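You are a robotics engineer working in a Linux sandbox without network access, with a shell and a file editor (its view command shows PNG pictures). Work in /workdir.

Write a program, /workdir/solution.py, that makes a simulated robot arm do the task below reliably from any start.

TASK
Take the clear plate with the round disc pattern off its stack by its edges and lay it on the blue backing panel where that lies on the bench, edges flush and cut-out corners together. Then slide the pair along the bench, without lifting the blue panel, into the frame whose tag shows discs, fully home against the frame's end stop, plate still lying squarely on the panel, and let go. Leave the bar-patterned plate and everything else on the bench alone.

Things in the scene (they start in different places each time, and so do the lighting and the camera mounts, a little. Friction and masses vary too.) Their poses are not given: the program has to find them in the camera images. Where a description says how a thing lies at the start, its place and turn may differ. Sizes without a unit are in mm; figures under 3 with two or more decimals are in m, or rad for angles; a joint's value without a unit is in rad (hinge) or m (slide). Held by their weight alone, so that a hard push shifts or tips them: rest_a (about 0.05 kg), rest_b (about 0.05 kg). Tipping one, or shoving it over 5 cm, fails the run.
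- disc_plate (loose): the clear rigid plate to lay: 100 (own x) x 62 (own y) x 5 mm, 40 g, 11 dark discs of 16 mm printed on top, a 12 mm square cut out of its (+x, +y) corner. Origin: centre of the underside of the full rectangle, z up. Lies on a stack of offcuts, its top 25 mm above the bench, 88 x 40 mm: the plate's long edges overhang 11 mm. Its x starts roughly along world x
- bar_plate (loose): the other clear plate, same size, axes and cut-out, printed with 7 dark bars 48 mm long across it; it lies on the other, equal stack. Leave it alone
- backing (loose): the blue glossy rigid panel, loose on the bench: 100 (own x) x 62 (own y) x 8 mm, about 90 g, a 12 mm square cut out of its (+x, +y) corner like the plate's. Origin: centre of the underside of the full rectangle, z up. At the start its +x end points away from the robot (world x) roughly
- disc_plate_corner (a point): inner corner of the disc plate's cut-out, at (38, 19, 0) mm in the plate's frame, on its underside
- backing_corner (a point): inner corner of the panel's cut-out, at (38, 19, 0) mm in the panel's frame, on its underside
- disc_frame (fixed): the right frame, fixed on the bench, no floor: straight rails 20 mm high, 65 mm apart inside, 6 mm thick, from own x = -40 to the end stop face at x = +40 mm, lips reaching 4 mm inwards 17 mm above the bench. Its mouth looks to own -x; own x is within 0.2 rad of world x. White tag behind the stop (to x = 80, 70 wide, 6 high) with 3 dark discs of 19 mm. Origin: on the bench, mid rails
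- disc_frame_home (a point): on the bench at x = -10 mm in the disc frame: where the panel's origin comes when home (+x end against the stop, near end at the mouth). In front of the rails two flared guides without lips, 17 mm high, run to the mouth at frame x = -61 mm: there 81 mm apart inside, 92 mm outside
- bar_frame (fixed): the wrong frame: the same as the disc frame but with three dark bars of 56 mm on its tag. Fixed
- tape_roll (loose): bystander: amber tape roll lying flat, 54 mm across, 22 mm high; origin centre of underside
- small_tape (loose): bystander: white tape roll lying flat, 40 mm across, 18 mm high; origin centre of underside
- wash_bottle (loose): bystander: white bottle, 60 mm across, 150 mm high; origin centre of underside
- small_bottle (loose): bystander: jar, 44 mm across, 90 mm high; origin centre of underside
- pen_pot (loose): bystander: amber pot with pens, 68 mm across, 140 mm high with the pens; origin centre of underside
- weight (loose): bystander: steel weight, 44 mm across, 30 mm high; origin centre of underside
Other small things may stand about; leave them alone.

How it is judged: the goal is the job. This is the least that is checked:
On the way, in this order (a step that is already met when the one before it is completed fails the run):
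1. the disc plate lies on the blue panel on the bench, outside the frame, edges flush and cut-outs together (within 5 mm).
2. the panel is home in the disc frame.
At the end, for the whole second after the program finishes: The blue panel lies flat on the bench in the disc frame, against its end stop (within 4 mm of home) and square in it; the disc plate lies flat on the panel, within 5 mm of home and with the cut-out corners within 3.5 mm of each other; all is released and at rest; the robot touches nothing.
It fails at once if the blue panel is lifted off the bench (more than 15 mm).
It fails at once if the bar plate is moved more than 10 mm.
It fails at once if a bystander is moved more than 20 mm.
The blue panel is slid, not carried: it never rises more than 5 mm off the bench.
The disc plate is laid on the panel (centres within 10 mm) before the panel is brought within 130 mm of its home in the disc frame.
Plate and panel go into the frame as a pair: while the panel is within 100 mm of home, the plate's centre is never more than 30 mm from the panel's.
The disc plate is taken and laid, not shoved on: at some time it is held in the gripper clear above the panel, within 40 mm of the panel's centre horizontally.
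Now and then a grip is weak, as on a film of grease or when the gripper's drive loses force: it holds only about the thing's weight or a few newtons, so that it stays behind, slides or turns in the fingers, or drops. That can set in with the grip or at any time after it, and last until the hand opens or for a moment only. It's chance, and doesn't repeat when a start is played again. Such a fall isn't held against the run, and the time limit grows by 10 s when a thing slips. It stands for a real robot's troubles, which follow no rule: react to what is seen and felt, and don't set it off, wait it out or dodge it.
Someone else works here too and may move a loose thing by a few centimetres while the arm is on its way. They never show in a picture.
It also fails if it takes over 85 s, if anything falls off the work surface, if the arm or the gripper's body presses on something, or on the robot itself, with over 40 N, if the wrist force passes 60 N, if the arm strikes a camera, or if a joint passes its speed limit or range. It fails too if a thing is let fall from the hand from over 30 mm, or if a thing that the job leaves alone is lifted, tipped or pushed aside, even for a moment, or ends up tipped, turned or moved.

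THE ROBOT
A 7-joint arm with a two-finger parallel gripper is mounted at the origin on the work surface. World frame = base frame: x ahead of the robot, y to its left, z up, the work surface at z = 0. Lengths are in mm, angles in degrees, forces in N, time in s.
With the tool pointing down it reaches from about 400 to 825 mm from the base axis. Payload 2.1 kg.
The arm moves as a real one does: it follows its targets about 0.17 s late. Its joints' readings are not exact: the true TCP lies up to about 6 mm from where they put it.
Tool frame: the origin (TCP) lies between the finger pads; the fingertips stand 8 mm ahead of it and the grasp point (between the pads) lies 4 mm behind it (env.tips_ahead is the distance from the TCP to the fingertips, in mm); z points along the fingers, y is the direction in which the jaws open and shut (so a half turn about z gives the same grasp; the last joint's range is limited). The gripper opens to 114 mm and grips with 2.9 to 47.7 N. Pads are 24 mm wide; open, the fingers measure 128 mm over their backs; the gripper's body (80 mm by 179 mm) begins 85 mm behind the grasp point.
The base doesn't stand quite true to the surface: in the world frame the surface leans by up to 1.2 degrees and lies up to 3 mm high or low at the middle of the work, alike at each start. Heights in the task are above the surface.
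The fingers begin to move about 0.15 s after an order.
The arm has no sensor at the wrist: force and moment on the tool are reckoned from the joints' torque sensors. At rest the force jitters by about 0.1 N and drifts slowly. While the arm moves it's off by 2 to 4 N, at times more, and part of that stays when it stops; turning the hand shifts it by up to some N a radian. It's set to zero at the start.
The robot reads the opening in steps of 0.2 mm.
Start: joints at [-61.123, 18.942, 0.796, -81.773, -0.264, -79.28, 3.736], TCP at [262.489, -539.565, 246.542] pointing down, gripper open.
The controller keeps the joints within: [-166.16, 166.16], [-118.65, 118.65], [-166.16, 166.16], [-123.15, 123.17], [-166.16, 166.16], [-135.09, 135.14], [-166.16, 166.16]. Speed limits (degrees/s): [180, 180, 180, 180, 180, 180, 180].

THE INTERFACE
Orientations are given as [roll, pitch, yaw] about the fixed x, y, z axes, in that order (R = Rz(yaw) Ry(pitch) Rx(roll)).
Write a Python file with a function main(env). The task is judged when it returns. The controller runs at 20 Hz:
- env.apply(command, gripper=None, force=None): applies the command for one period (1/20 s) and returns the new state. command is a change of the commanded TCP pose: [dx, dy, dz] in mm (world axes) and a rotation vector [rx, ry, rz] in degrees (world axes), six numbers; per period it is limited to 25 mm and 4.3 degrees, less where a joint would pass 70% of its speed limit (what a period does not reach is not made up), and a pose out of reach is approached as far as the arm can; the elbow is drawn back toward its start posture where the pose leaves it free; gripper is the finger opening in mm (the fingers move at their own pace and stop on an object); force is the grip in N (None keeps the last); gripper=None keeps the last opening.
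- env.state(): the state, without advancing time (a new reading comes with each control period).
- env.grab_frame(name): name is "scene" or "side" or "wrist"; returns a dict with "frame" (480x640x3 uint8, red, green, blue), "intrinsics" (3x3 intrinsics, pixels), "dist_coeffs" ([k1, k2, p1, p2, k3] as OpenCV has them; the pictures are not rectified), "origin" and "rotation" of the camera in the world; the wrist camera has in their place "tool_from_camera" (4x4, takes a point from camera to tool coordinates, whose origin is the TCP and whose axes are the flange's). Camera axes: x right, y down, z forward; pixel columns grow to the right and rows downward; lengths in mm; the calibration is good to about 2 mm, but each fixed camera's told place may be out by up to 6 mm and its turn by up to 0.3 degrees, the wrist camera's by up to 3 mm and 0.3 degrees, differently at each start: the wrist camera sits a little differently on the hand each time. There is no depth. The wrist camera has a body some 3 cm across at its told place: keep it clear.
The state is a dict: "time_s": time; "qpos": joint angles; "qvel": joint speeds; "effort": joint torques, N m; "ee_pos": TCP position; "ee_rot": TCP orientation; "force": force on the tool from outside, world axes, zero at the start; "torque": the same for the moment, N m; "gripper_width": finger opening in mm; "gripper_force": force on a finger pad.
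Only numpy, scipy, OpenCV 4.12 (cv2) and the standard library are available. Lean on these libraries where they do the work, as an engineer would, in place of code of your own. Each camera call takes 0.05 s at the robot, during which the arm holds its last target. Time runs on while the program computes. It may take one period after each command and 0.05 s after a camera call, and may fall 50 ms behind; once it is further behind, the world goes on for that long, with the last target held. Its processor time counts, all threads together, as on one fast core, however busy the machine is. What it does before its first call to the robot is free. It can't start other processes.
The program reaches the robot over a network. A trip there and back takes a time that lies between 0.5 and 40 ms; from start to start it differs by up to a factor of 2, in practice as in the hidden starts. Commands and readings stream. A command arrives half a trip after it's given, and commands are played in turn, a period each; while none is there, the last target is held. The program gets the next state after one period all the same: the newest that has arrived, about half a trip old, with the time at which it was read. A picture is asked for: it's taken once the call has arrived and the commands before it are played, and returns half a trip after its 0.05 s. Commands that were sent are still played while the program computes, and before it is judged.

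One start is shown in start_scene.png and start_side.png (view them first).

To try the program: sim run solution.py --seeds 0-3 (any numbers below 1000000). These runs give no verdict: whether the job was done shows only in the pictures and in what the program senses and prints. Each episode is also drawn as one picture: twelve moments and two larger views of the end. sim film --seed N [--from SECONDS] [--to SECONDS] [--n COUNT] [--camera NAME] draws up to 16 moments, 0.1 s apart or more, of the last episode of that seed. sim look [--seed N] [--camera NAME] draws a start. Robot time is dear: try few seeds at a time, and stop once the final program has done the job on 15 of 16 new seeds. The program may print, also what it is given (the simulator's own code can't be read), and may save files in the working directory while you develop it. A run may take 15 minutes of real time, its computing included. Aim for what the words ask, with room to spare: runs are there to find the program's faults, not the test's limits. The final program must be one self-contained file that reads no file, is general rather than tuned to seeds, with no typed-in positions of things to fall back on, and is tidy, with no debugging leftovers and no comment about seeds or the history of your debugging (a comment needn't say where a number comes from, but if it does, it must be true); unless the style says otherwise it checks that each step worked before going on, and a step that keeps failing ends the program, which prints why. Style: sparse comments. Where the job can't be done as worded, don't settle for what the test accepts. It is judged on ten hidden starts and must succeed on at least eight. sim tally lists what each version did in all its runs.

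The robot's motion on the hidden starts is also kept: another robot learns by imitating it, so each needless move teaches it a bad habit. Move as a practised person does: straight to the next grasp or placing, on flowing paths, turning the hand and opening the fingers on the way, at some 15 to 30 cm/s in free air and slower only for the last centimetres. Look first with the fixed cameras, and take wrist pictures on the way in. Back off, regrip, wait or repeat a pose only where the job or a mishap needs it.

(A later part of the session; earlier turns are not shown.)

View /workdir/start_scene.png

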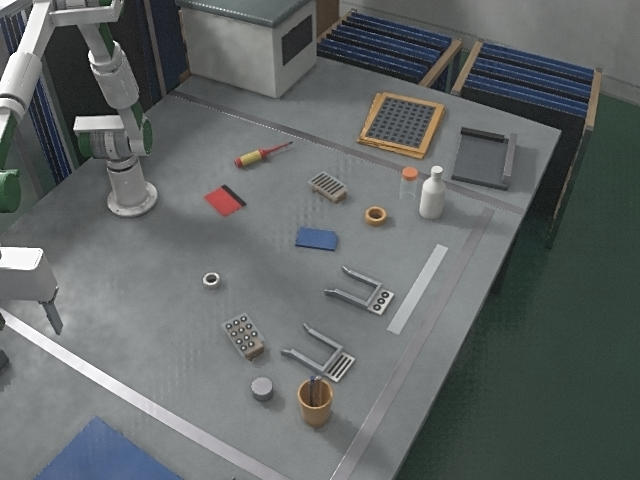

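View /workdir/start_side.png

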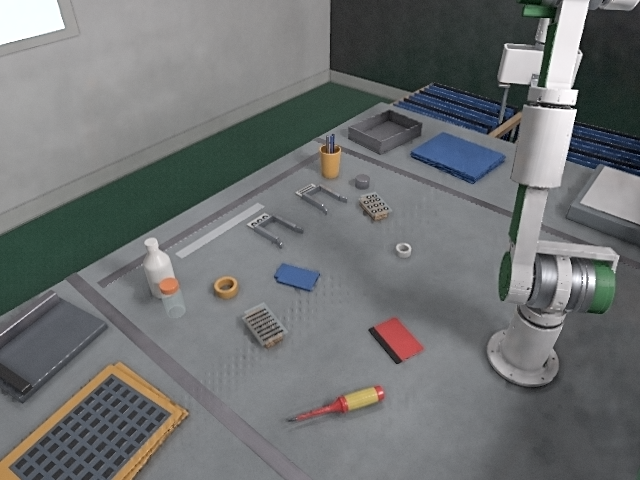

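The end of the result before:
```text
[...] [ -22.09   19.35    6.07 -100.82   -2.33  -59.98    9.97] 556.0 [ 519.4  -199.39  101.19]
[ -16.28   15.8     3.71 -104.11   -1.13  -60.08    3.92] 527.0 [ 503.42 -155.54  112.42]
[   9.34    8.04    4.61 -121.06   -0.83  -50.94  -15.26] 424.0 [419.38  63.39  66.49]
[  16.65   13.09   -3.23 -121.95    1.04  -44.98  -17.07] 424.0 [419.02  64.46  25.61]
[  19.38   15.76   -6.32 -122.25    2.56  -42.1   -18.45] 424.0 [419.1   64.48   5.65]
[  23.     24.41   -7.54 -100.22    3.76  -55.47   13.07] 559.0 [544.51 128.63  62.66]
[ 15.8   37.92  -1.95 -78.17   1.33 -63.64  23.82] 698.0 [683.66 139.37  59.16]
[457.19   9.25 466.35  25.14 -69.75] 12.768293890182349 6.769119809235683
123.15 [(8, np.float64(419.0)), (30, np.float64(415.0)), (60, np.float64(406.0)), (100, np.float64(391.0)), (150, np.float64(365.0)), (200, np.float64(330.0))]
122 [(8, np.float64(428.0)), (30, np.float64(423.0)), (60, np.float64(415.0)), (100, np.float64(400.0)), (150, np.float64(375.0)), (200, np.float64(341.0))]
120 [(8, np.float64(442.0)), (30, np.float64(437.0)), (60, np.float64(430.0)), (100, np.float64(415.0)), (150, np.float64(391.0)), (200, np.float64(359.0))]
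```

```bash
cd /workdir; cat > part1.py <<'E'
"""Lay the disc plate on the blue panel, then slide the pair home into the disc frame.

Lengths are in mm, angles in degrees. A flat pose is (x, y, yaw), a hand pose is
(x, y, z, roll, pitch, yaw) with roll counted from pointing straight down.
"""
import cv2
import numpy as np
from scipy.ndimage import gaussian_filter1d, map_coordinates
from scipy.sparse import csr_matrix
from scipy.sparse.csgraph import dijkstra
from scipy.spatial.transform import Rotation

cv2.setNumThreads(1)

# Things, each in its own frame
OUTLINE = np.array([(-50, -31), (50, -31), (50, 19), (38, 19), (38, 31), (-50, 31)], float)
DISCS = np.array([(x, y) for x in (-36, -12, 12, 32) for y in (-18.6, 0, 18.6)][:-1])
PLATE_H, PANEL_H, STACK_H = 5.0, 8.0, 25.0
PRINT_H = PLATE_H + 0.4
RAIL_H, GUIDE_H, TAG_H = 20.0, 17.0, 6.0
HOME_X, MOUTH_X = -10.0, -61.0
GUIDE = np.array([(-40, 32.5), (-61, 40.5), (-59, 46), (-38, 38.1)])


class Mishap(Exception):
    """A step did not work; it may be tried again."""


class Stop(Exception):
    """The job cannot go on."""


# ---------------------------------------------------------------- geometry

def box(x0, x1, y0, y1):
    return np.array([(x0, y0), (x1, y0), (x1, y1), (x0, y1)], float)


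def circle(x, y, r):
    a = np.linspace(0, 2 * np.pi, 24, endpoint=False)
    return np.c_[x + r * np.cos(a), y + r * np.sin(a)]


def both_sides(shape):
    return [shape, shape * (1, -1)]


def place(flat, points):
    """Points of a thing's own plane, in the frame its flat pose is given in."""
    flat = np.asarray(flat, float)
    points = np.asarray(points, float)
    a = np.radians(flat[..., 2, None])
    x, y = points[..., 0], points[..., 1]
    return np.stack([flat[..., 0, None] + np.cos(a) * x - np.sin(a) * y,
                     flat[..., 1, None] + np.sin(a) * x + np.cos(a) * y], -1)


def lift(points, z):
    return np.concatenate([points, np.broadcast_to(z, points.shape[:-1])[..., None]], -1)


def rigid(xyz=(0, 0, 0), rpy=(0, 0, 0)):
    T = np.eye(4)
    T[:3, :3] = Rotation.from_euler("xyz", rpy, degrees=True).as_matrix()
    T[:3, 3] = xyz
    return T


def level(flat, z=0.0):
    return rigid((flat[0], flat[1], z), (0, 0, flat[2]))


def flat_of(T):
    return np.array([T[0, 3], T[1, 3], np.degrees(np.arctan2(T[1, 0], T[0, 0]))])


def relative(base, flat):
    return flat_of(inv(level(base)) @ level(flat))


def tilt_of(T):
    return np.degrees(np.arccos(np.clip(T[2, 2], -1, 1)))


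def carry(T, points):
    return points @ T[:3, :3].T + T[:3, 3]


inv = np.linalg.inv
DOWN = rigid(rpy=(180, 0, 0))


def hand_matrix(pose):
    return rigid(pose[:3], pose[3:]) @ DOWN


def hand_pose(T):
    return np.r_[T[:3, 3], Rotation.from_matrix((T @ DOWN)[:3, :3]).as_euler("xyz", degrees=True)]


FRAME_WALLS = both_sides(box(-40, 46, 32.5, 38.5)) + both_sides(GUIDE) + [box(40, 80, -35, 35)]


class Grid:
    """A top-down raster: rows run along y, columns along x."""

    def __init__(self, x0, x1, y0, y1, step):
        self.corner, self.step = np.array([x0, y0], float), step
        self.xy = np.stack(np.meshgrid(np.arange(x0, x1 + 1e-6, step), np.arange(y0, y1 + 1e-6, step)), -1)
        self.shape = self.xy.shape[:2]

    def cell(self, xy):
        return (np.asarray(xy) - self.corner) / self.step

    def draw(self, shapes, image=None, value=255):
        image = np.zeros(self.shape, np.uint8) if image is None else image
        for shape in shapes:
            cv2.fillPoly(image, [np.round(self.cell(shape) * 16).astype(np.int32)], value, shift=4)
        return image

    def read(self, image, xy):
        c = self.cell(xy)
        return map_coordinates(image, [c[..., 1], c[..., 0]], order=1, mode="nearest")

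    def distance(self, mask):
        """Signed distance to the marked cells."""
        out, inside = (cv2.distanceTransform(m.astype(np.uint8), cv2.DIST_L2, 5) for m in (mask == 0, mask > 0))
        return np.minimum(out - inside + np.where(mask > 0, 1, 0), 500).astype(np.float32) * self.step


class View:
    """A picture and the pose of the camera that took it."""

    def __init__(self, shot, pose=None):
        self.rgb = shot["frame"]
        self.K, self.dist = np.array(shot["intrinsics"], float), np.array(shot["dist_coeffs"], float)
        self.pose = rigid(shot["origin"], shot["rotation"]) if pose is None else pose
        self.gray = cv2.cvtColor(self.rgb, cv2.COLOR_RGB2GRAY).astype(np.float32)

    def blueness(self):
        red, _, blue = cv2.split(self.rgb.astype(np.float32))
        return (blue - red) / (blue + red + 20)

    def project(self, points):
        p = (points - self.pose[:3, 3]) @ self.pose[:3, :3]
        depth = np.maximum(p[..., 2], 1.0)
        x, y = p[..., 0] / depth, p[..., 1] / depth
        r2 = np.minimum(x * x + y * y, 1.0)
        k1, k2, p1, p2, k3 = self.dist
        g = 1 + r2 * (k1 + r2 * (k2 + r2 * k3))
        u = x * g + 2 * p1 * x * y + p2 * (r2 + 2 * x * x)
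        v = y * g + 2 * p2 * x * y + p1 * (r2 + 2 * y * y)
        return np.stack([u * self.K[0, 0] + self.K[0, 2], v * self.K[1, 1] + self.K[1, 2]], -1)

    def cast(self, pixels, z):
        """Where the pixels' rays meet the height z."""
        rays = cv2.undistortPoints(pixels.reshape(-1, 1, 2).astype(float), self.K, self.dist)[:, 0]
        rays = lift(rays, 1.0) @ self.pose[:3, :3].T
        return self.pose[:2, 3] + rays[:, :2] * ((z - self.pose[2, 3]) / rays[:, 2:])

    def sees(self, points, margin=4):
        uv = self.project(points)
        return np.all((uv > margin) & (uv < np.array(self.gray.shape[::-1]) - margin), -1)

    def sample(self, image, points, border=cv2.BORDER_REPLICATE):
        return cv2.remap(image, self.project(points).astype(np.float32), None, cv2.INTER_LINEAR, borderMode=border)


# ---------------------------------------------------------------- fixed cameras

BENCH = Grid(230, 890, -530, 500, 2.0)


def band(image, fine, coarse):
    return cv2.GaussianBlur(image, (0, 0), fine) - cv2.GaussianBlur(image, (0, 0), coarse)


class Pattern:
    """A top-down drawing, kept at a range of headings for template matching."""

    def __init__(self, layers, half, yaws, bandpass=None):
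        fine = Grid(-half[0], half[0], -half[1], half[1], BENCH.step / 4)
        self.yaws, self.half, self.images = np.array(yaws, float), np.array(half), []
        for yaw in yaws:
            image = np.full(fine.shape, 128, np.uint8)
            for shapes, value in layers:
                fine.draw([place((0, 0, yaw), s) for s in shapes], image, value)
            image = cv2.GaussianBlur(image.astype(np.float32), (0, 0), 2.5)[::4, ::4]
            image = band(image, *bandpass) if bandpass else image - image.mean()
            self.images.append(image / np.linalg.norm(image))

    def scores(self, image, floor):
        """Correlation per heading and cell; contrast below `floor` counts as noise."""
        size = self.images[0].shape[::-1]
        variance = cv2.blur(image * image, size) - cv2.blur(image, size) ** 2
        norm = np.sqrt((np.maximum(variance, 0) + floor ** 2) * size[0] * size[1])
        return np.array([cv2.filter2D(image, -1, t) / norm for t in self.images])


def rings(centres, outer, inner):
    return [([circle(x, y, outer) for x, y in centres], 40), ([circle(x, y, inner) for x, y in centres], 200)]


TAG_X = 63.0
FINE, COARSE = (0.6, 3.0), (1.0, 9.0)
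DISC_PLATE = Pattern(rings(DISCS, 8, 3.2), (52, 52), range(-63, 64, 7), FINE)
PANEL = Pattern([([OUTLINE], 255)], (72, 72), range(-60, 61, 6))
FRAME_YAWS = range(-15, 16, 3)
RAILS = Pattern([(both_sides(box(-40, 46, 28.5, 38.5)) + both_sides(GUIDE) + [box(40, 46, -38, 38)], 255)],
                (76, 60), FRAME_YAWS, FINE)
RELIEF = Pattern([(both_sides(box(-40, 46, 27, 42)) + FRAME_WALLS, 255)], (96, 70), FRAME_YAWS, COARSE)
TAG = [([box(-15, 17, -35, 35)], 200)]
DISC_TAG = Pattern(TAG + rings([(0, -21.2), (0, 0), (0, 21.2)], 9.5, 3.7), (18, 36), FRAME_YAWS, FINE)


def peak(scores, yaws, grid, near=None, radius=0.0):
    """The best flat pose, between the cells too, and its score."""
    best = scores.max(0)
    if near is not None:
        best = np.where(np.abs(grid.xy - near[:2]).max(-1) <= radius, best, -9)
    row, col = np.unravel_index(best.argmax(), best.shape)
    turn = scores[:, row, col].argmax()

    def vertex(line, i):
        if not 0 < i < len(line) - 1:
            return 0.0
        a, b, c = line[i - 1:i + 2]
        return np.clip(0.5 * (a - c) / min(a - 2 * b + c, -1e-9), -0.5, 0.5)

    around = scores[:, max(row - 1, 0):row + 2, max(col - 1, 0):col + 2].max((1, 2))
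    xy = grid.xy[row, col] + grid.step * np.array([vertex(scores[turn, row], col), vertex(scores[turn, :, col], row)])
    return np.r_[xy, yaws[turn] + vertex(around, turn) * (yaws[1] - yaws[0])], best[row, col]
E
cat > t1.py <<'E'
from part1 import *
import pickle,time
out=[]
for sd in range(16):
    d=pickle.load(open(f'data/start{sd}.pkl','rb'))
    V=[View(d[n]) for n in ('scene','side')]
    t=time.process_time(); txt=f'{sd} '
    for v in V:
        g=np.log(v.gray+10)
        o=v.sample(g,lift(BENCH.xy,30.)); p,s=peak(DISC_PLATE.scores(band(o,*FINE),.03),DISC_PLATE.yaws,BENCH); txt+=f'| pl {p.round(0)} {s:.2f} '
        o=v.sample(v.blueness(),lift(BENCH.xy,5.)); p,s=peak(PANEL.scores(o,.01),PANEL.yaws,BENCH); txt+=f'pn {p.round(0)} {s:.2f} '
        o=v.sample(g,lift(BENCH.xy,6.)); p,s=peak(DISC_TAG.scores(band(o,*FINE),.03),DISC_TAG.yaws,BENCH); txt+=f'tag {p.round(0)} {s:.2f} '
        o=v.sample(g,lift(BENCH.xy,20.)); p,s=peak(RAILS.scores(band(o,*FINE),.02),RAILS.yaws,BENCH); txt+=f'ra {p.round(0)} {s:.2f} '
        o=v.sample(g,lift(BENCH.xy,12.)); p,s=peak(RELIEF.scores(band(np.sqrt(np.abs(band(o,*FINE))+.01),*COARSE),.02),RELIEF.yaws,BENCH); txt+=f're {p.round(0)} {s:.2f}\n  '
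    print(txt,round(time.process_time()-t,2))
E
python3 t1.py
```

```text
0 | pl [547. 208. -47.] 0.66 pn [461. -67. -17.] 0.96 tag [659.  44.   2.] 0.88 ra [ 606. -148.    5.] 0.61 re [ 616. -149.    2.] 0.62
  | pl [543. 207. -47.] 0.57 pn [456. -60. -17.] 0.96 tag [654.  46.   3.] 0.62 ra [ 600. -138.    3.] 0.48 re [593.  45.   7.] 0.54
   10.04
1 | pl [ 543. -199.   28.] 0.69 pn [538. -62.  13.] 0.94 tag [765. -10.  12.] 0.62 ra [703. -22.  12.] 0.84 re [696. -21.  11.] 0.57
  | pl [ 536. -191.   28.] 0.66 pn [530. -50.  12.] 0.95 tag [758.  -4.  11.] 0.63 ra [675. 182.  -9.] 0.66 re [691. 180.  -5.] 0.43
   9.35
2 | pl [348. 266.   6.] 0.60 pn [421.  83.  -2.] 0.96 tag [ 755. -167.   -4.] 0.87 ra [ 691. -163.   -4.] 0.58 re [ 701. -165.   -6.] 0.69
  | pl [354. 268.   6.] 0.72 pn [425.  89.  -2.] 0.95 tag [330. 249.   7.] 0.57 ra [681.  55. -10.] 0.57 re [410.  92.  -4.] 0.53
   9.54
3 | pl [ 373. -365.    2.] 0.51 pn [516.  34.   1.] 0.97 tag [743. 139.   9.] 0.87 ra [665. -65. -10.] 0.50 re [672. -68. -11.] 0.73
  | pl [ 370. -364.    2.] 0.55 pn [512.  42.   1.] 0.96 tag [744. 142.   9.] 0.69 ra [812. 422.   1.] 0.35 re [494.  48.  -1.] 0.58
   8.5
4 | pl [561. 232. -26.] 0.58 pn [529. -70.  24.] 0.96 tag [ 724. -173.    0.] 0.88 ra [ 660. -174.    0.] 0.61 re [ 670. -175.   -2.] 0.64
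  | pl [562. 235. -27.] 0.64 pn [529. -62.  23.] 0.96 tag [ 724. -167.   -0.] 0.53 ra [675.  41.  -4.] 0.49 re [510. -61.  15.] 0.49
   9.25
5 | pl [772.  26.   6.] 0.36 pn [556. -75.   7.] 0.92 tag [729.  39.   4.] 0.81 ra [665.  34.   5.] 0.75 re [663.  36.   3.] 0.58
  | pl [ 400. -186.   -1.] 0.66 pn [551. -58.   5.] 0.95 tag [ 378. -214.    0.] 0.62 ra [810. 424.   1.] 0.35 re [531. -53.   2.] 0.52
   9.6
6 | pl [433. 233.  -7.] 0.69 pn [538. 128.   2.] 0.96 tag [ 589. -174.    6.] 0.86 ra [509.  20.  -7.] 0.56 re [519.  19.  -9.] 0.69
  | pl [433. 236.  -7.] 0.69 pn [538. 131.   1.] 0.95 tag [ 588. -174.    6.] 0.75 ra [507.  25.  -9.] 0.66 re [510.  25.  -6.] 0.61
   8.25
7 | pl [ 513. -204.   -3.] 0.63 pn [435.  32. -15.] 0.96 tag [762. 140. -11.] 0.90 ra [713. -56.   3.] 0.55 re [708. 148. -12.] 0.60
  | pl [ 516. -200.   -2.] 0.58 pn [434.  37. -14.] 0.96 tag [ 524. -230.   -0.] 0.59 ra [698. 155. -11.] 0.63 re [692. 158. -12.] 0.66
   7.1
8 | pl [414. 328.  28.] 0.63 pn [484. 107.  31.] 0.96 tag [681.  65. -12.] 0.87 ra [ 620. -122.    3.] 0.58 re [ 630. -122.    1.] 0.63
  | pl [398. 338.  28.] 0.77 pn [468. 115.  30.] 0.96 tag [670.  68. -12.] 0.52 ra [606.  82. -12.] 0.60 re [607.  82. -10.] 0.66
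   7.99
9 | pl [ 363. -328.    7.] 0.58 pn [487. -63.  -4.] 0.95 tag [725. -48.   9.] 0.83 ra [662. -59.  10.] 0.67 re [672. -58.   6.] 0.60
  | pl [ 360. -306.    6.] 0.61 pn [481. -46.  -4.] 0.96 tag [718. -34.   9.] 0.67 ra [650. 166.   9.] 0.47 re [645. 168.  10.] 0.59
   6.97
10 | pl [498. 329.  -5.] 0.57 pn [447.  45.  -8.] 0.96 tag [ 689. -155.    0.] 0.84 ra [ 626. -157.    1.] 0.56 re [ 636. -158.   -1.] 0.69
  | pl [484. 332.  -5.] 0.68 pn [431.  51.  -8.] 0.96 tag [ 676. -147.    1.] 0.64 ra [632.  54.  -4.] 0.52 re [415.  60. -11.] 0.52
   8.73
11 | pl [399. 172. -41.] 0.64 pn [496.  28.  35.] 0.96 tag [711. -80.  -3.] 0.87 ra [648. -78.  -3.] 0.59 re [657. -81.  -5.] 0.65
  | pl [409. 181. -41.] 0.72 pn [504.  39.  33.] 0.95 tag [723. -75.  -3.] 0.54 ra [644. 144.   7.] 0.37 re [639. 148.   7.] 0.46
   8.47
12 | pl [ 528. -196.  -22.] 0.60 pn [429.  57.  34.] 0.81 tag [770. 127. -10.] 0.82 ra [707. -72.  -1.] 0.80 re [701. -71.  -3.] 0.61
  | pl [ 524. -187.  -21.] 0.68 pn [417.  77.  34.] 0.95 tag [767. 139.  -9.] 0.48 ra [701. -58.  -4.] 0.45 re [696. 153.  -9.] 0.48
   7.46
13 | pl [ 436. -374.  -28.] 0.76 pn [409. 145. -16.] 0.95 tag [641. 194.   5.] 0.81 ra [586. -50.  12.] 0.80 re [402. 143. -15.] 0.62
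  | pl [ 430. -372.  -28.] 0.55 pn [398. 151. -16.] 0.97 tag [634. 196.   5.] 0.74 ra [582. -44.   9.] 0.42 re [572. 194.   7.] 0.60
   7.95
14 | pl [688. 170.   6.] 0.35 pn [442.  81.  24.] 0.95 tag [643. 186.   4.] 0.79 ra [546. -36.  -7.] 0.78 re [541. -34.  -8.] 0.58
  | pl [ 411. -165.   15.] 0.66 pn [444.  81.  24.] 0.96 tag [647. 182.   4.] 0.72 ra [548. -33.  -8.] 0.35 re [424.  80.  15.] 0.53
   8.51
15 | pl [437. 314. -14.] 0.49 pn [428.  55.  12.] 0.84 tag [757. -28.   6.] 0.75 ra [694. -36.   6.] 0.83 re [691. -34.   5.] 0.62
  | pl [426. 319. -14.] 0.80 pn [414.  68.  11.] 0.96 tag [406. 315. -15.] 0.61 ra [685. 176.  -5.] 0.34 re [394.  70.  11.] 0.57
   9.15
```

```bash
cd /workdir; cat > t2.py <<'E'
from part1 import *
import time,pickle
def T(n,f,k=5):
    t=time.process_time()
    for _ in range(k): f()
    print(n,round((time.process_time()-t)/k*1e3,2),'ms')
im=np.random.rand(540,360).astype(np.float32); t=DISC_PLATE.images[0]; print(t.dtype,t.shape,t.flags.c_contiguous)
T('f2d',lambda:cv2.filter2D(im,-1,t)); T('mt',lambda:cv2.matchTemplate(im,t,cv2.TM_CCORR))
F=cv2.dft(im); T('idft',lambda:cv2.idft(cv2.mulSpectrums(F,F,0,conjB=True),flags=cv2.DFT_REAL_OUTPUT))
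T('mtl',lambda:cv2.matchTemplate(im[:77,:77],t,cv2.TM_CCORR))
v=View(pickle.load(open('data/start0.pkl','rb'))['scene']); P=lift(BENCH.xy,5.)
T('proj',lambda:v.project(P)); T('band',lambda:band(im,*FINE)); T('blue',v.blueness)
E
python3 t2.py; OPENBLAS_NUM_THREADS=1 python3 t2.py
```

```text
float32 (53, 53) True
f2d 53.74 ms
mt 2.52 ms
idft 1.42 ms
mtl 3.07 ms
proj 17.3 ms
band 1.57 ms
blue 6.19 ms
float32 (53, 53) True
f2d 54.3 ms
mt 2.24 ms
idft 1.2 ms
mtl 3.0 ms
proj 22.7 ms
band 1.69 ms
blue 6.46 ms
```

```bash
cd /workdir; python3 - <<'E'
s=open('part1.py').read()
s=s.replace('''        return np.array([cv2.filter2D(image, -1, t) / norm for t in self.images])
''','''        padded = cv2.copyMakeBorder(image, *[size[1] // 2] * 2, *[size[0] // 2] * 2, cv2.BORDER_REPLICATE)
        return np.array([cv2.matchTemplate(padded, t, cv2.TM_CCORR) for t in self.images]) / norm
''')
s=s.replace("self.yaws, self.half, self.images = np.array(yaws, float), np.array(half), []","self.yaws, self.images = np.array(yaws, float), []")
a=s.index('def rings('); b=s.index('def peak(')
s=s[:a]+'''def rings(centres, outer, inner):
    return [([circle(x, y, outer) for x, y in centres], 40), ([circle(x, y, inner) for x, y in centres], 200)]


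FINE = (0.6, 3.0)
FRAME_YAWS = np.arange(-12, 13, 3)
DISC_PLATE = Pattern(rings(DISCS, 8, 3.2), (52, 52), range(-64, 65, 8), FINE)
PANEL = Pattern([([OUTLINE], 255)], (72, 72), range(-64, 65, 8))
RAILS = Pattern([(both_sides(box(-40, 46, 28.5, 38.5)) + both_sides(GUIDE) + [box(40, 46, -38, 38)], 255)],
                (76, 60), FRAME_YAWS, FINE)
DISC_TAG = Pattern([([box(-15, 17, -35, 35)], 200)] + rings([(0, -21.2), (0, 0), (0, 21.2)], 9.5, 3.7),
                   (18, 36), FRAME_YAWS, FINE)
TAG_X = 63.0


'''+s[b:]
s=s.replace('''    def sample(self, image, points, border=cv2.BORDER_REPLICATE):
        return cv2.remap(image, self.project(points).astype(np.float32), None, cv2.INTER_LINEAR, borderMode=border)
''','''    def sample(self, image, points):
        return remap(image, self.project(points))

    def top_down(self, image, grid, z):
        """The picture as it falls on the grid at height z."""
        rows, cols = grid.shape
        k = 8
        x, y = (grid.corner[i] + grid.step * (k * np.arange(-1, n // k + 2) + (k - 1) / 2)
                for i, n in enumerate((cols, rows)))
        pixels = self.project(lift(np.stack(np.meshgrid(x, y), -1), z)).astype(np.float32)
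        return remap(image, cv2.resize(pixels, None, fx=k, fy=k)[k:k + rows, k:k + cols])
''')
s=s.replace('''class View:''','''def remap(image, pixels):
    return cv2.remap(image, pixels.astype(np.float32), None, cv2.INTER_LINEAR, borderMode=cv2.BORDER_REPLICATE)


class View:''')
s+='''

def find_in_both(views, images, pattern, z, floor, name):
    """The pattern's flat pose and score in each fixed camera; these may disagree by a centimetre or two."""
    scores = [pattern.scores(view.top_down(image, BENCH, z), floor) for view, image in zip(views, images)]
    joint = sum(cv2.dilate(s.max(0), np.ones((13, 13))) + 0.1 * s.max(0) for s in scores)
    near = BENCH.xy.reshape(-1, 2)[joint.argmax()]
    poses, quality = zip(*[peak(s, pattern.yaws, BENCH, near, 26) for s in scores])
    if max(quality) < 0.42:
        raise Stop(f"the fixed cameras do not show the {name}")
    return np.array(poses), np.array(quality)


def foreground(view):
    """Pixels that stand out from the bench around them, plain shadows aside."""
    lab = cv2.cvtColor(cv2.GaussianBlur(view.rgb, (3, 3), 0), cv2.COLOR_RGB2Lab)
    bench = cv2.resize(cv2.medianBlur(np.ascontiguousarray(lab[2::4, 2::4]), 21), lab.shape[1::-1])
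    light, a, b = cv2.split(cv2.subtract(lab, bench, dtype=cv2.CV_32F))
    busy = cv2.morphologyEx(lab[..., 0], cv2.MORPH_GRADIENT, np.ones((3, 3)))
    mask = (cv2.magnitude(a, b) > 7) | (light > 20) | (light < -45) | (busy > 22)
    mask = cv2.morphologyEx(mask.astype(np.uint8) * 255, cv2.MORPH_CLOSE, np.ones((3, 3)))
    for hole in cv2.findContours(mask, cv2.RETR_LIST, cv2.CHAIN_APPROX_SIMPLE)[0]:
        if cv2.contourArea(hole) < 500:
            cv2.fillPoly(mask, [hole], 255)
    return mask


class Survey:
    """What the two fixed cameras show: flat poses of the things, and where anything else stands."""

    def __init__(self, shots):
        views = [View(shot) for shot in shots]
        logs = [np.log(view.gray + 10) for view in views]
        panels, _ = find_in_both(views, [v.blueness() for v in views], PANEL, PANEL_H / 2, 0.01, "blue panel")
        self.panel = panels.mean(0)
        for view, panel in zip(views, panels):
            view.pose[:2, 3] += (self.panel - panel)[:2]

        details = [band(log, 0.3, 3.0) for log in logs]
        plates, quality = find_in_both(views, details, DISC_PLATE, STACK_H + PLATE_H, 0.03, "disc plate")
        self.plate = plates[quality > quality.max() - 0.2].mean(0)

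        def scores(pattern, z):
            return sum(pattern.scores(band(v.top_down(log, BENCH, z), *FINE), 0.025) for v, log in zip(views, logs))

        rails, tags = scores(RAILS, RAIL_H), scores(DISC_TAG, TAG_H)
        for i, yaw in enumerate(FRAME_YAWS):
            shift = level(np.r_[-place((0, 0, yaw), [(TAG_X / BENCH.step, 0)])[0], 0])[:2, [0, 1, 3]]
            tags[i] = cv2.warpAffine(tags[i], shift, BENCH.shape[::-1])
        self.frame, score = peak(rails + tags, FRAME_YAWS, BENCH)
        self.dbg = [quality, score]
        if score < 1.3:
            raise Stop("the fixed cameras do not show the disc frame")
        rails[:, BENCH.draw([place(self.frame, box(-130, 130, -85, 85))]) > 0] = 0
        self.other_frame, _ = peak(rails, FRAME_YAWS, BENCH)
        self.dbg.append(_)

        masks = [foreground(view) for view in views]

        def solid(heights):
            layers = [view.top_down(mask, BENCH, z) for view, mask in zip(views, masks) for z in heights]
            return cv2.morphologyEx(np.min(layers, 0), cv2.MORPH_OPEN, np.ones((3, 3))) > 127

        known = [place(self.panel, box(-62, 62, -43, 43))]
        known += [place(f, box(-72, 92, -56, 56)) for f in (self.frame, self.other_frame)]
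        self.clutter = solid([2, 10]) & (BENCH.draw(known) == 0)
        self.tall = solid([10, 45, 80, 105])
'''
open('part1.py','w').write(s)
E
cat > t1.py <<'E'
from part1 import *
import pickle,time
np.set_printoptions(precision=2,suppress=True,linewidth=200)
out=[]
for sd in range(16):
    d=pickle.load(open(f'data/start{sd}.pkl','rb'))
    t=time.process_time(); S=Survey([d['scene'],d['side']]); t=time.process_time()-t
    print(sd,S.plate.round(),S.panel.round(),S.frame.round(1),S.other_frame.round(),S.dbg,round(t,2))
    v=View(d['scene']); o=v.top_down(v.rgb,BENCH,10.)[...,::-1].copy()
    o[S.clutter]=o[S.clutter]//2+np.uint8([0,0,120]); o[S.tall]=(0,255,255)
    for p,sh in ((S.plate,[OUTLINE]),(S.panel,[OUTLINE]),(S.frame,FRAME_WALLS),(S.other_frame,FRAME_WALLS[:4])):
        cv2.polylines(o,[np.int32(BENCH.cell(place(p,x))) for x in sh],True,(0,255,0))
    out.append(o[::-1])
cv2.imwrite('m.png',np.vstack([np.hstack((out+[o*0]*2)[i:i+6]) for i in (0,6,12)]))
E
python3 t1.py
```

View /workdir/m.png

```text
0 [545. 208. -47.] [459. -64. -17.] [593.8  41.7   2.3] [ 603. -145.    7.] [array([0.69, 0.65], dtype=float32), np.float32(1.9998662), np.float32(0.7199087)] 1.04
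1 [ 540. -195.   28.] [534. -56.  13.] [699.3 -17.3  10.3] [680. 178.  -8.] [array([0.54, 0.52], dtype=float32), np.float32(1.9268677), np.float32(1.2930484)] 0.84
2 [351. 267.   7.] [423.  86.  -1.] [ 694.5 -161.8   -3.4] [678.  54.  -9.] [array([0.52, 0.64], dtype=float32), np.float32(1.7737277), np.float32(1.0897183)] 0.8
3 [ 372. -364.    2.] [514.  38.   1.] [680.3 130.6   9.4] [665. -62. -10.] [array([0.55, 0.49], dtype=float32), np.float32(1.5555761), np.float32(0.80312073)] 0.63
4 [562. 234. -25.] [529. -67.  23.] [ 660.9 -169.8    0.1] [676.  36.  -3.] [array([0.64, 0.68], dtype=float32), np.float32(1.9422666), np.float32(0.91786385)] 0.68
5 [ 402. -194.   -1.] [554. -67.   6.] [664.2  41.7   4.1] [ 687. -184.    8.] [array([0.25, 0.65], dtype=float32), np.float32(1.8231277), np.float32(1.0254388)] 0.63
6 [433. 235.  -8.] [538. 130.   2.] [ 526.  -180.5    6.6] [507.  22.  -8.] [array([0.74, 0.72], dtype=float32), np.float32(1.9889553), np.float32(1.0476439)] 0.62
7 [ 515. -202.   -2.] [435.  35. -15.] [699.7 151.7  -9.8] [713. -53.   3.] [array([0.66, 0.54], dtype=float32), np.float32(2.0887327), np.float32(0.9080014)] 0.63
8 [406. 333.  27.] [476. 111.  31.] [611.8  78.1 -10. ] [ 613. -119.    3.] [array([0.48, 0.6 ], dtype=float32), np.float32(1.9945533), np.float32(0.90180075)] 0.86
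9 [ 361. -317.    7.] [484. -55.  -3.] [659.4 -50.7   8.9] [654. 160.  12.] [array([0.58, 0.56], dtype=float32), np.float32(2.2423408), np.float32(0.8959574)] 1.03
10 [491. 331.  -5.] [439.  48.  -8.] [ 619.6 -151.6    1.3] [640.  48.  -3.] [array([0.48, 0.55], dtype=float32), np.float32(1.7838907), np.float32(0.9018101)] 1.15
11 [404. 176. -40.] [500.  33.  34.] [653.8 -73.6  -3.2] [638. 138.   9.] [array([0.68, 0.79], dtype=float32), np.float32(1.908144), np.float32(0.75339115)] 0.63
12 [ 526. -191.  -23.] [423.  67.  34.] [701.6 146.   -8.9] [701. -64.  -2.] [array([0.55, 0.6 ], dtype=float32), np.float32(1.5755236), np.float32(0.9596851)] 0.58
13 [ 433. -373.  -26.] [403. 148. -15.] [574.3 188.8   5.8] [581. -48.  12.] [array([0.59, 0.41], dtype=float32), np.float32(2.114914), np.float32(1.0165201)] 0.57
14 [ 410. -164.   16.] [443.  81.  23.] [581.6 180.5   4.1] [547. -36.  -7.] [array([0.22, 0.69], dtype=float32), np.float32(1.827716), np.float32(0.93016475)] 0.58
15 [432. 313. -15.] [421.  61.  11.] [687.9 -29.7   6. ] [692. 173.  -5.] [array([0.38, 0.72], dtype=float32), np.float32(1.7985855), np.float32(0.88951856)] 0.68
```

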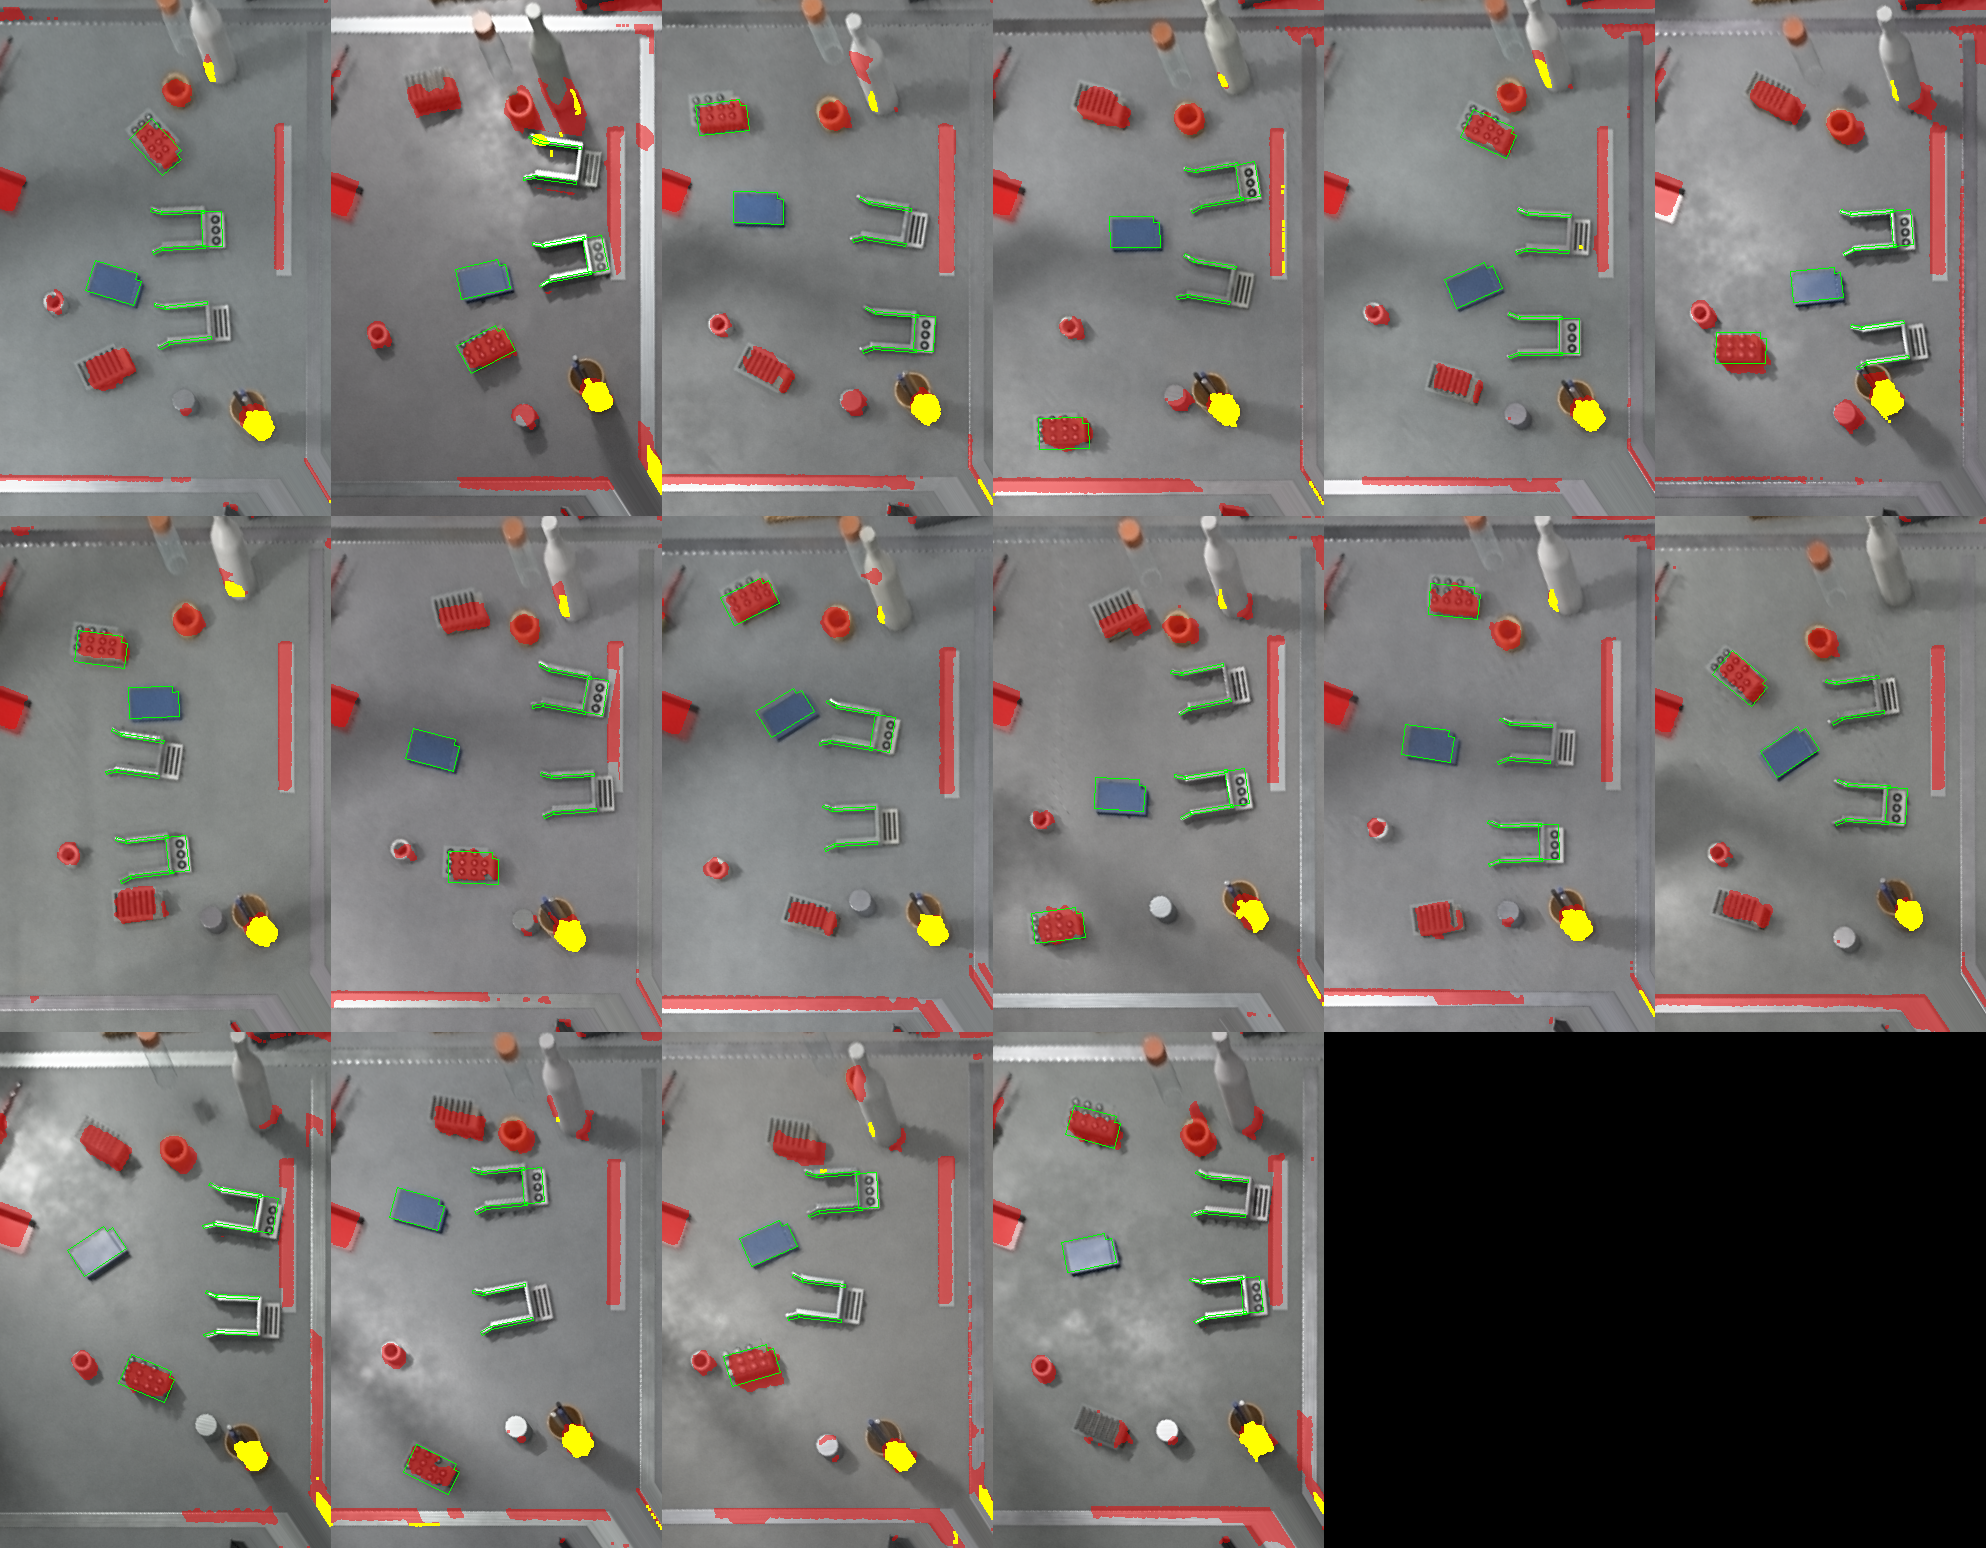

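```bash
cd /workdir; python3 - <<'E'
s=open('part1.py').read()
s=s.replace("(cv2.magnitude(a, b) > 7) | (light > 20) | (light < -45) | (busy > 22)","(cv2.magnitude(a, b) > 5) | (light > 12) | (light < -22) | (busy > 13)")
s=s.replace("if cv2.contourArea(hole) < 500:","if cv2.contourArea(hole) < 1500:")
s=s.replace("self.clutter = solid([2, 10]) & (","self.clutter = (solid([4, 12]) | solid([14, 26])) & (")
s=s.replace("solid([10, 45, 80, 105])","solid([10, 45, 80, 105, 125])")
s=s.replace("plain shadows aside","faint shadows aside")
open('part1.py','w').write(s)
E
python3 t1.py >/dev/null
```

View /workdir/m.png

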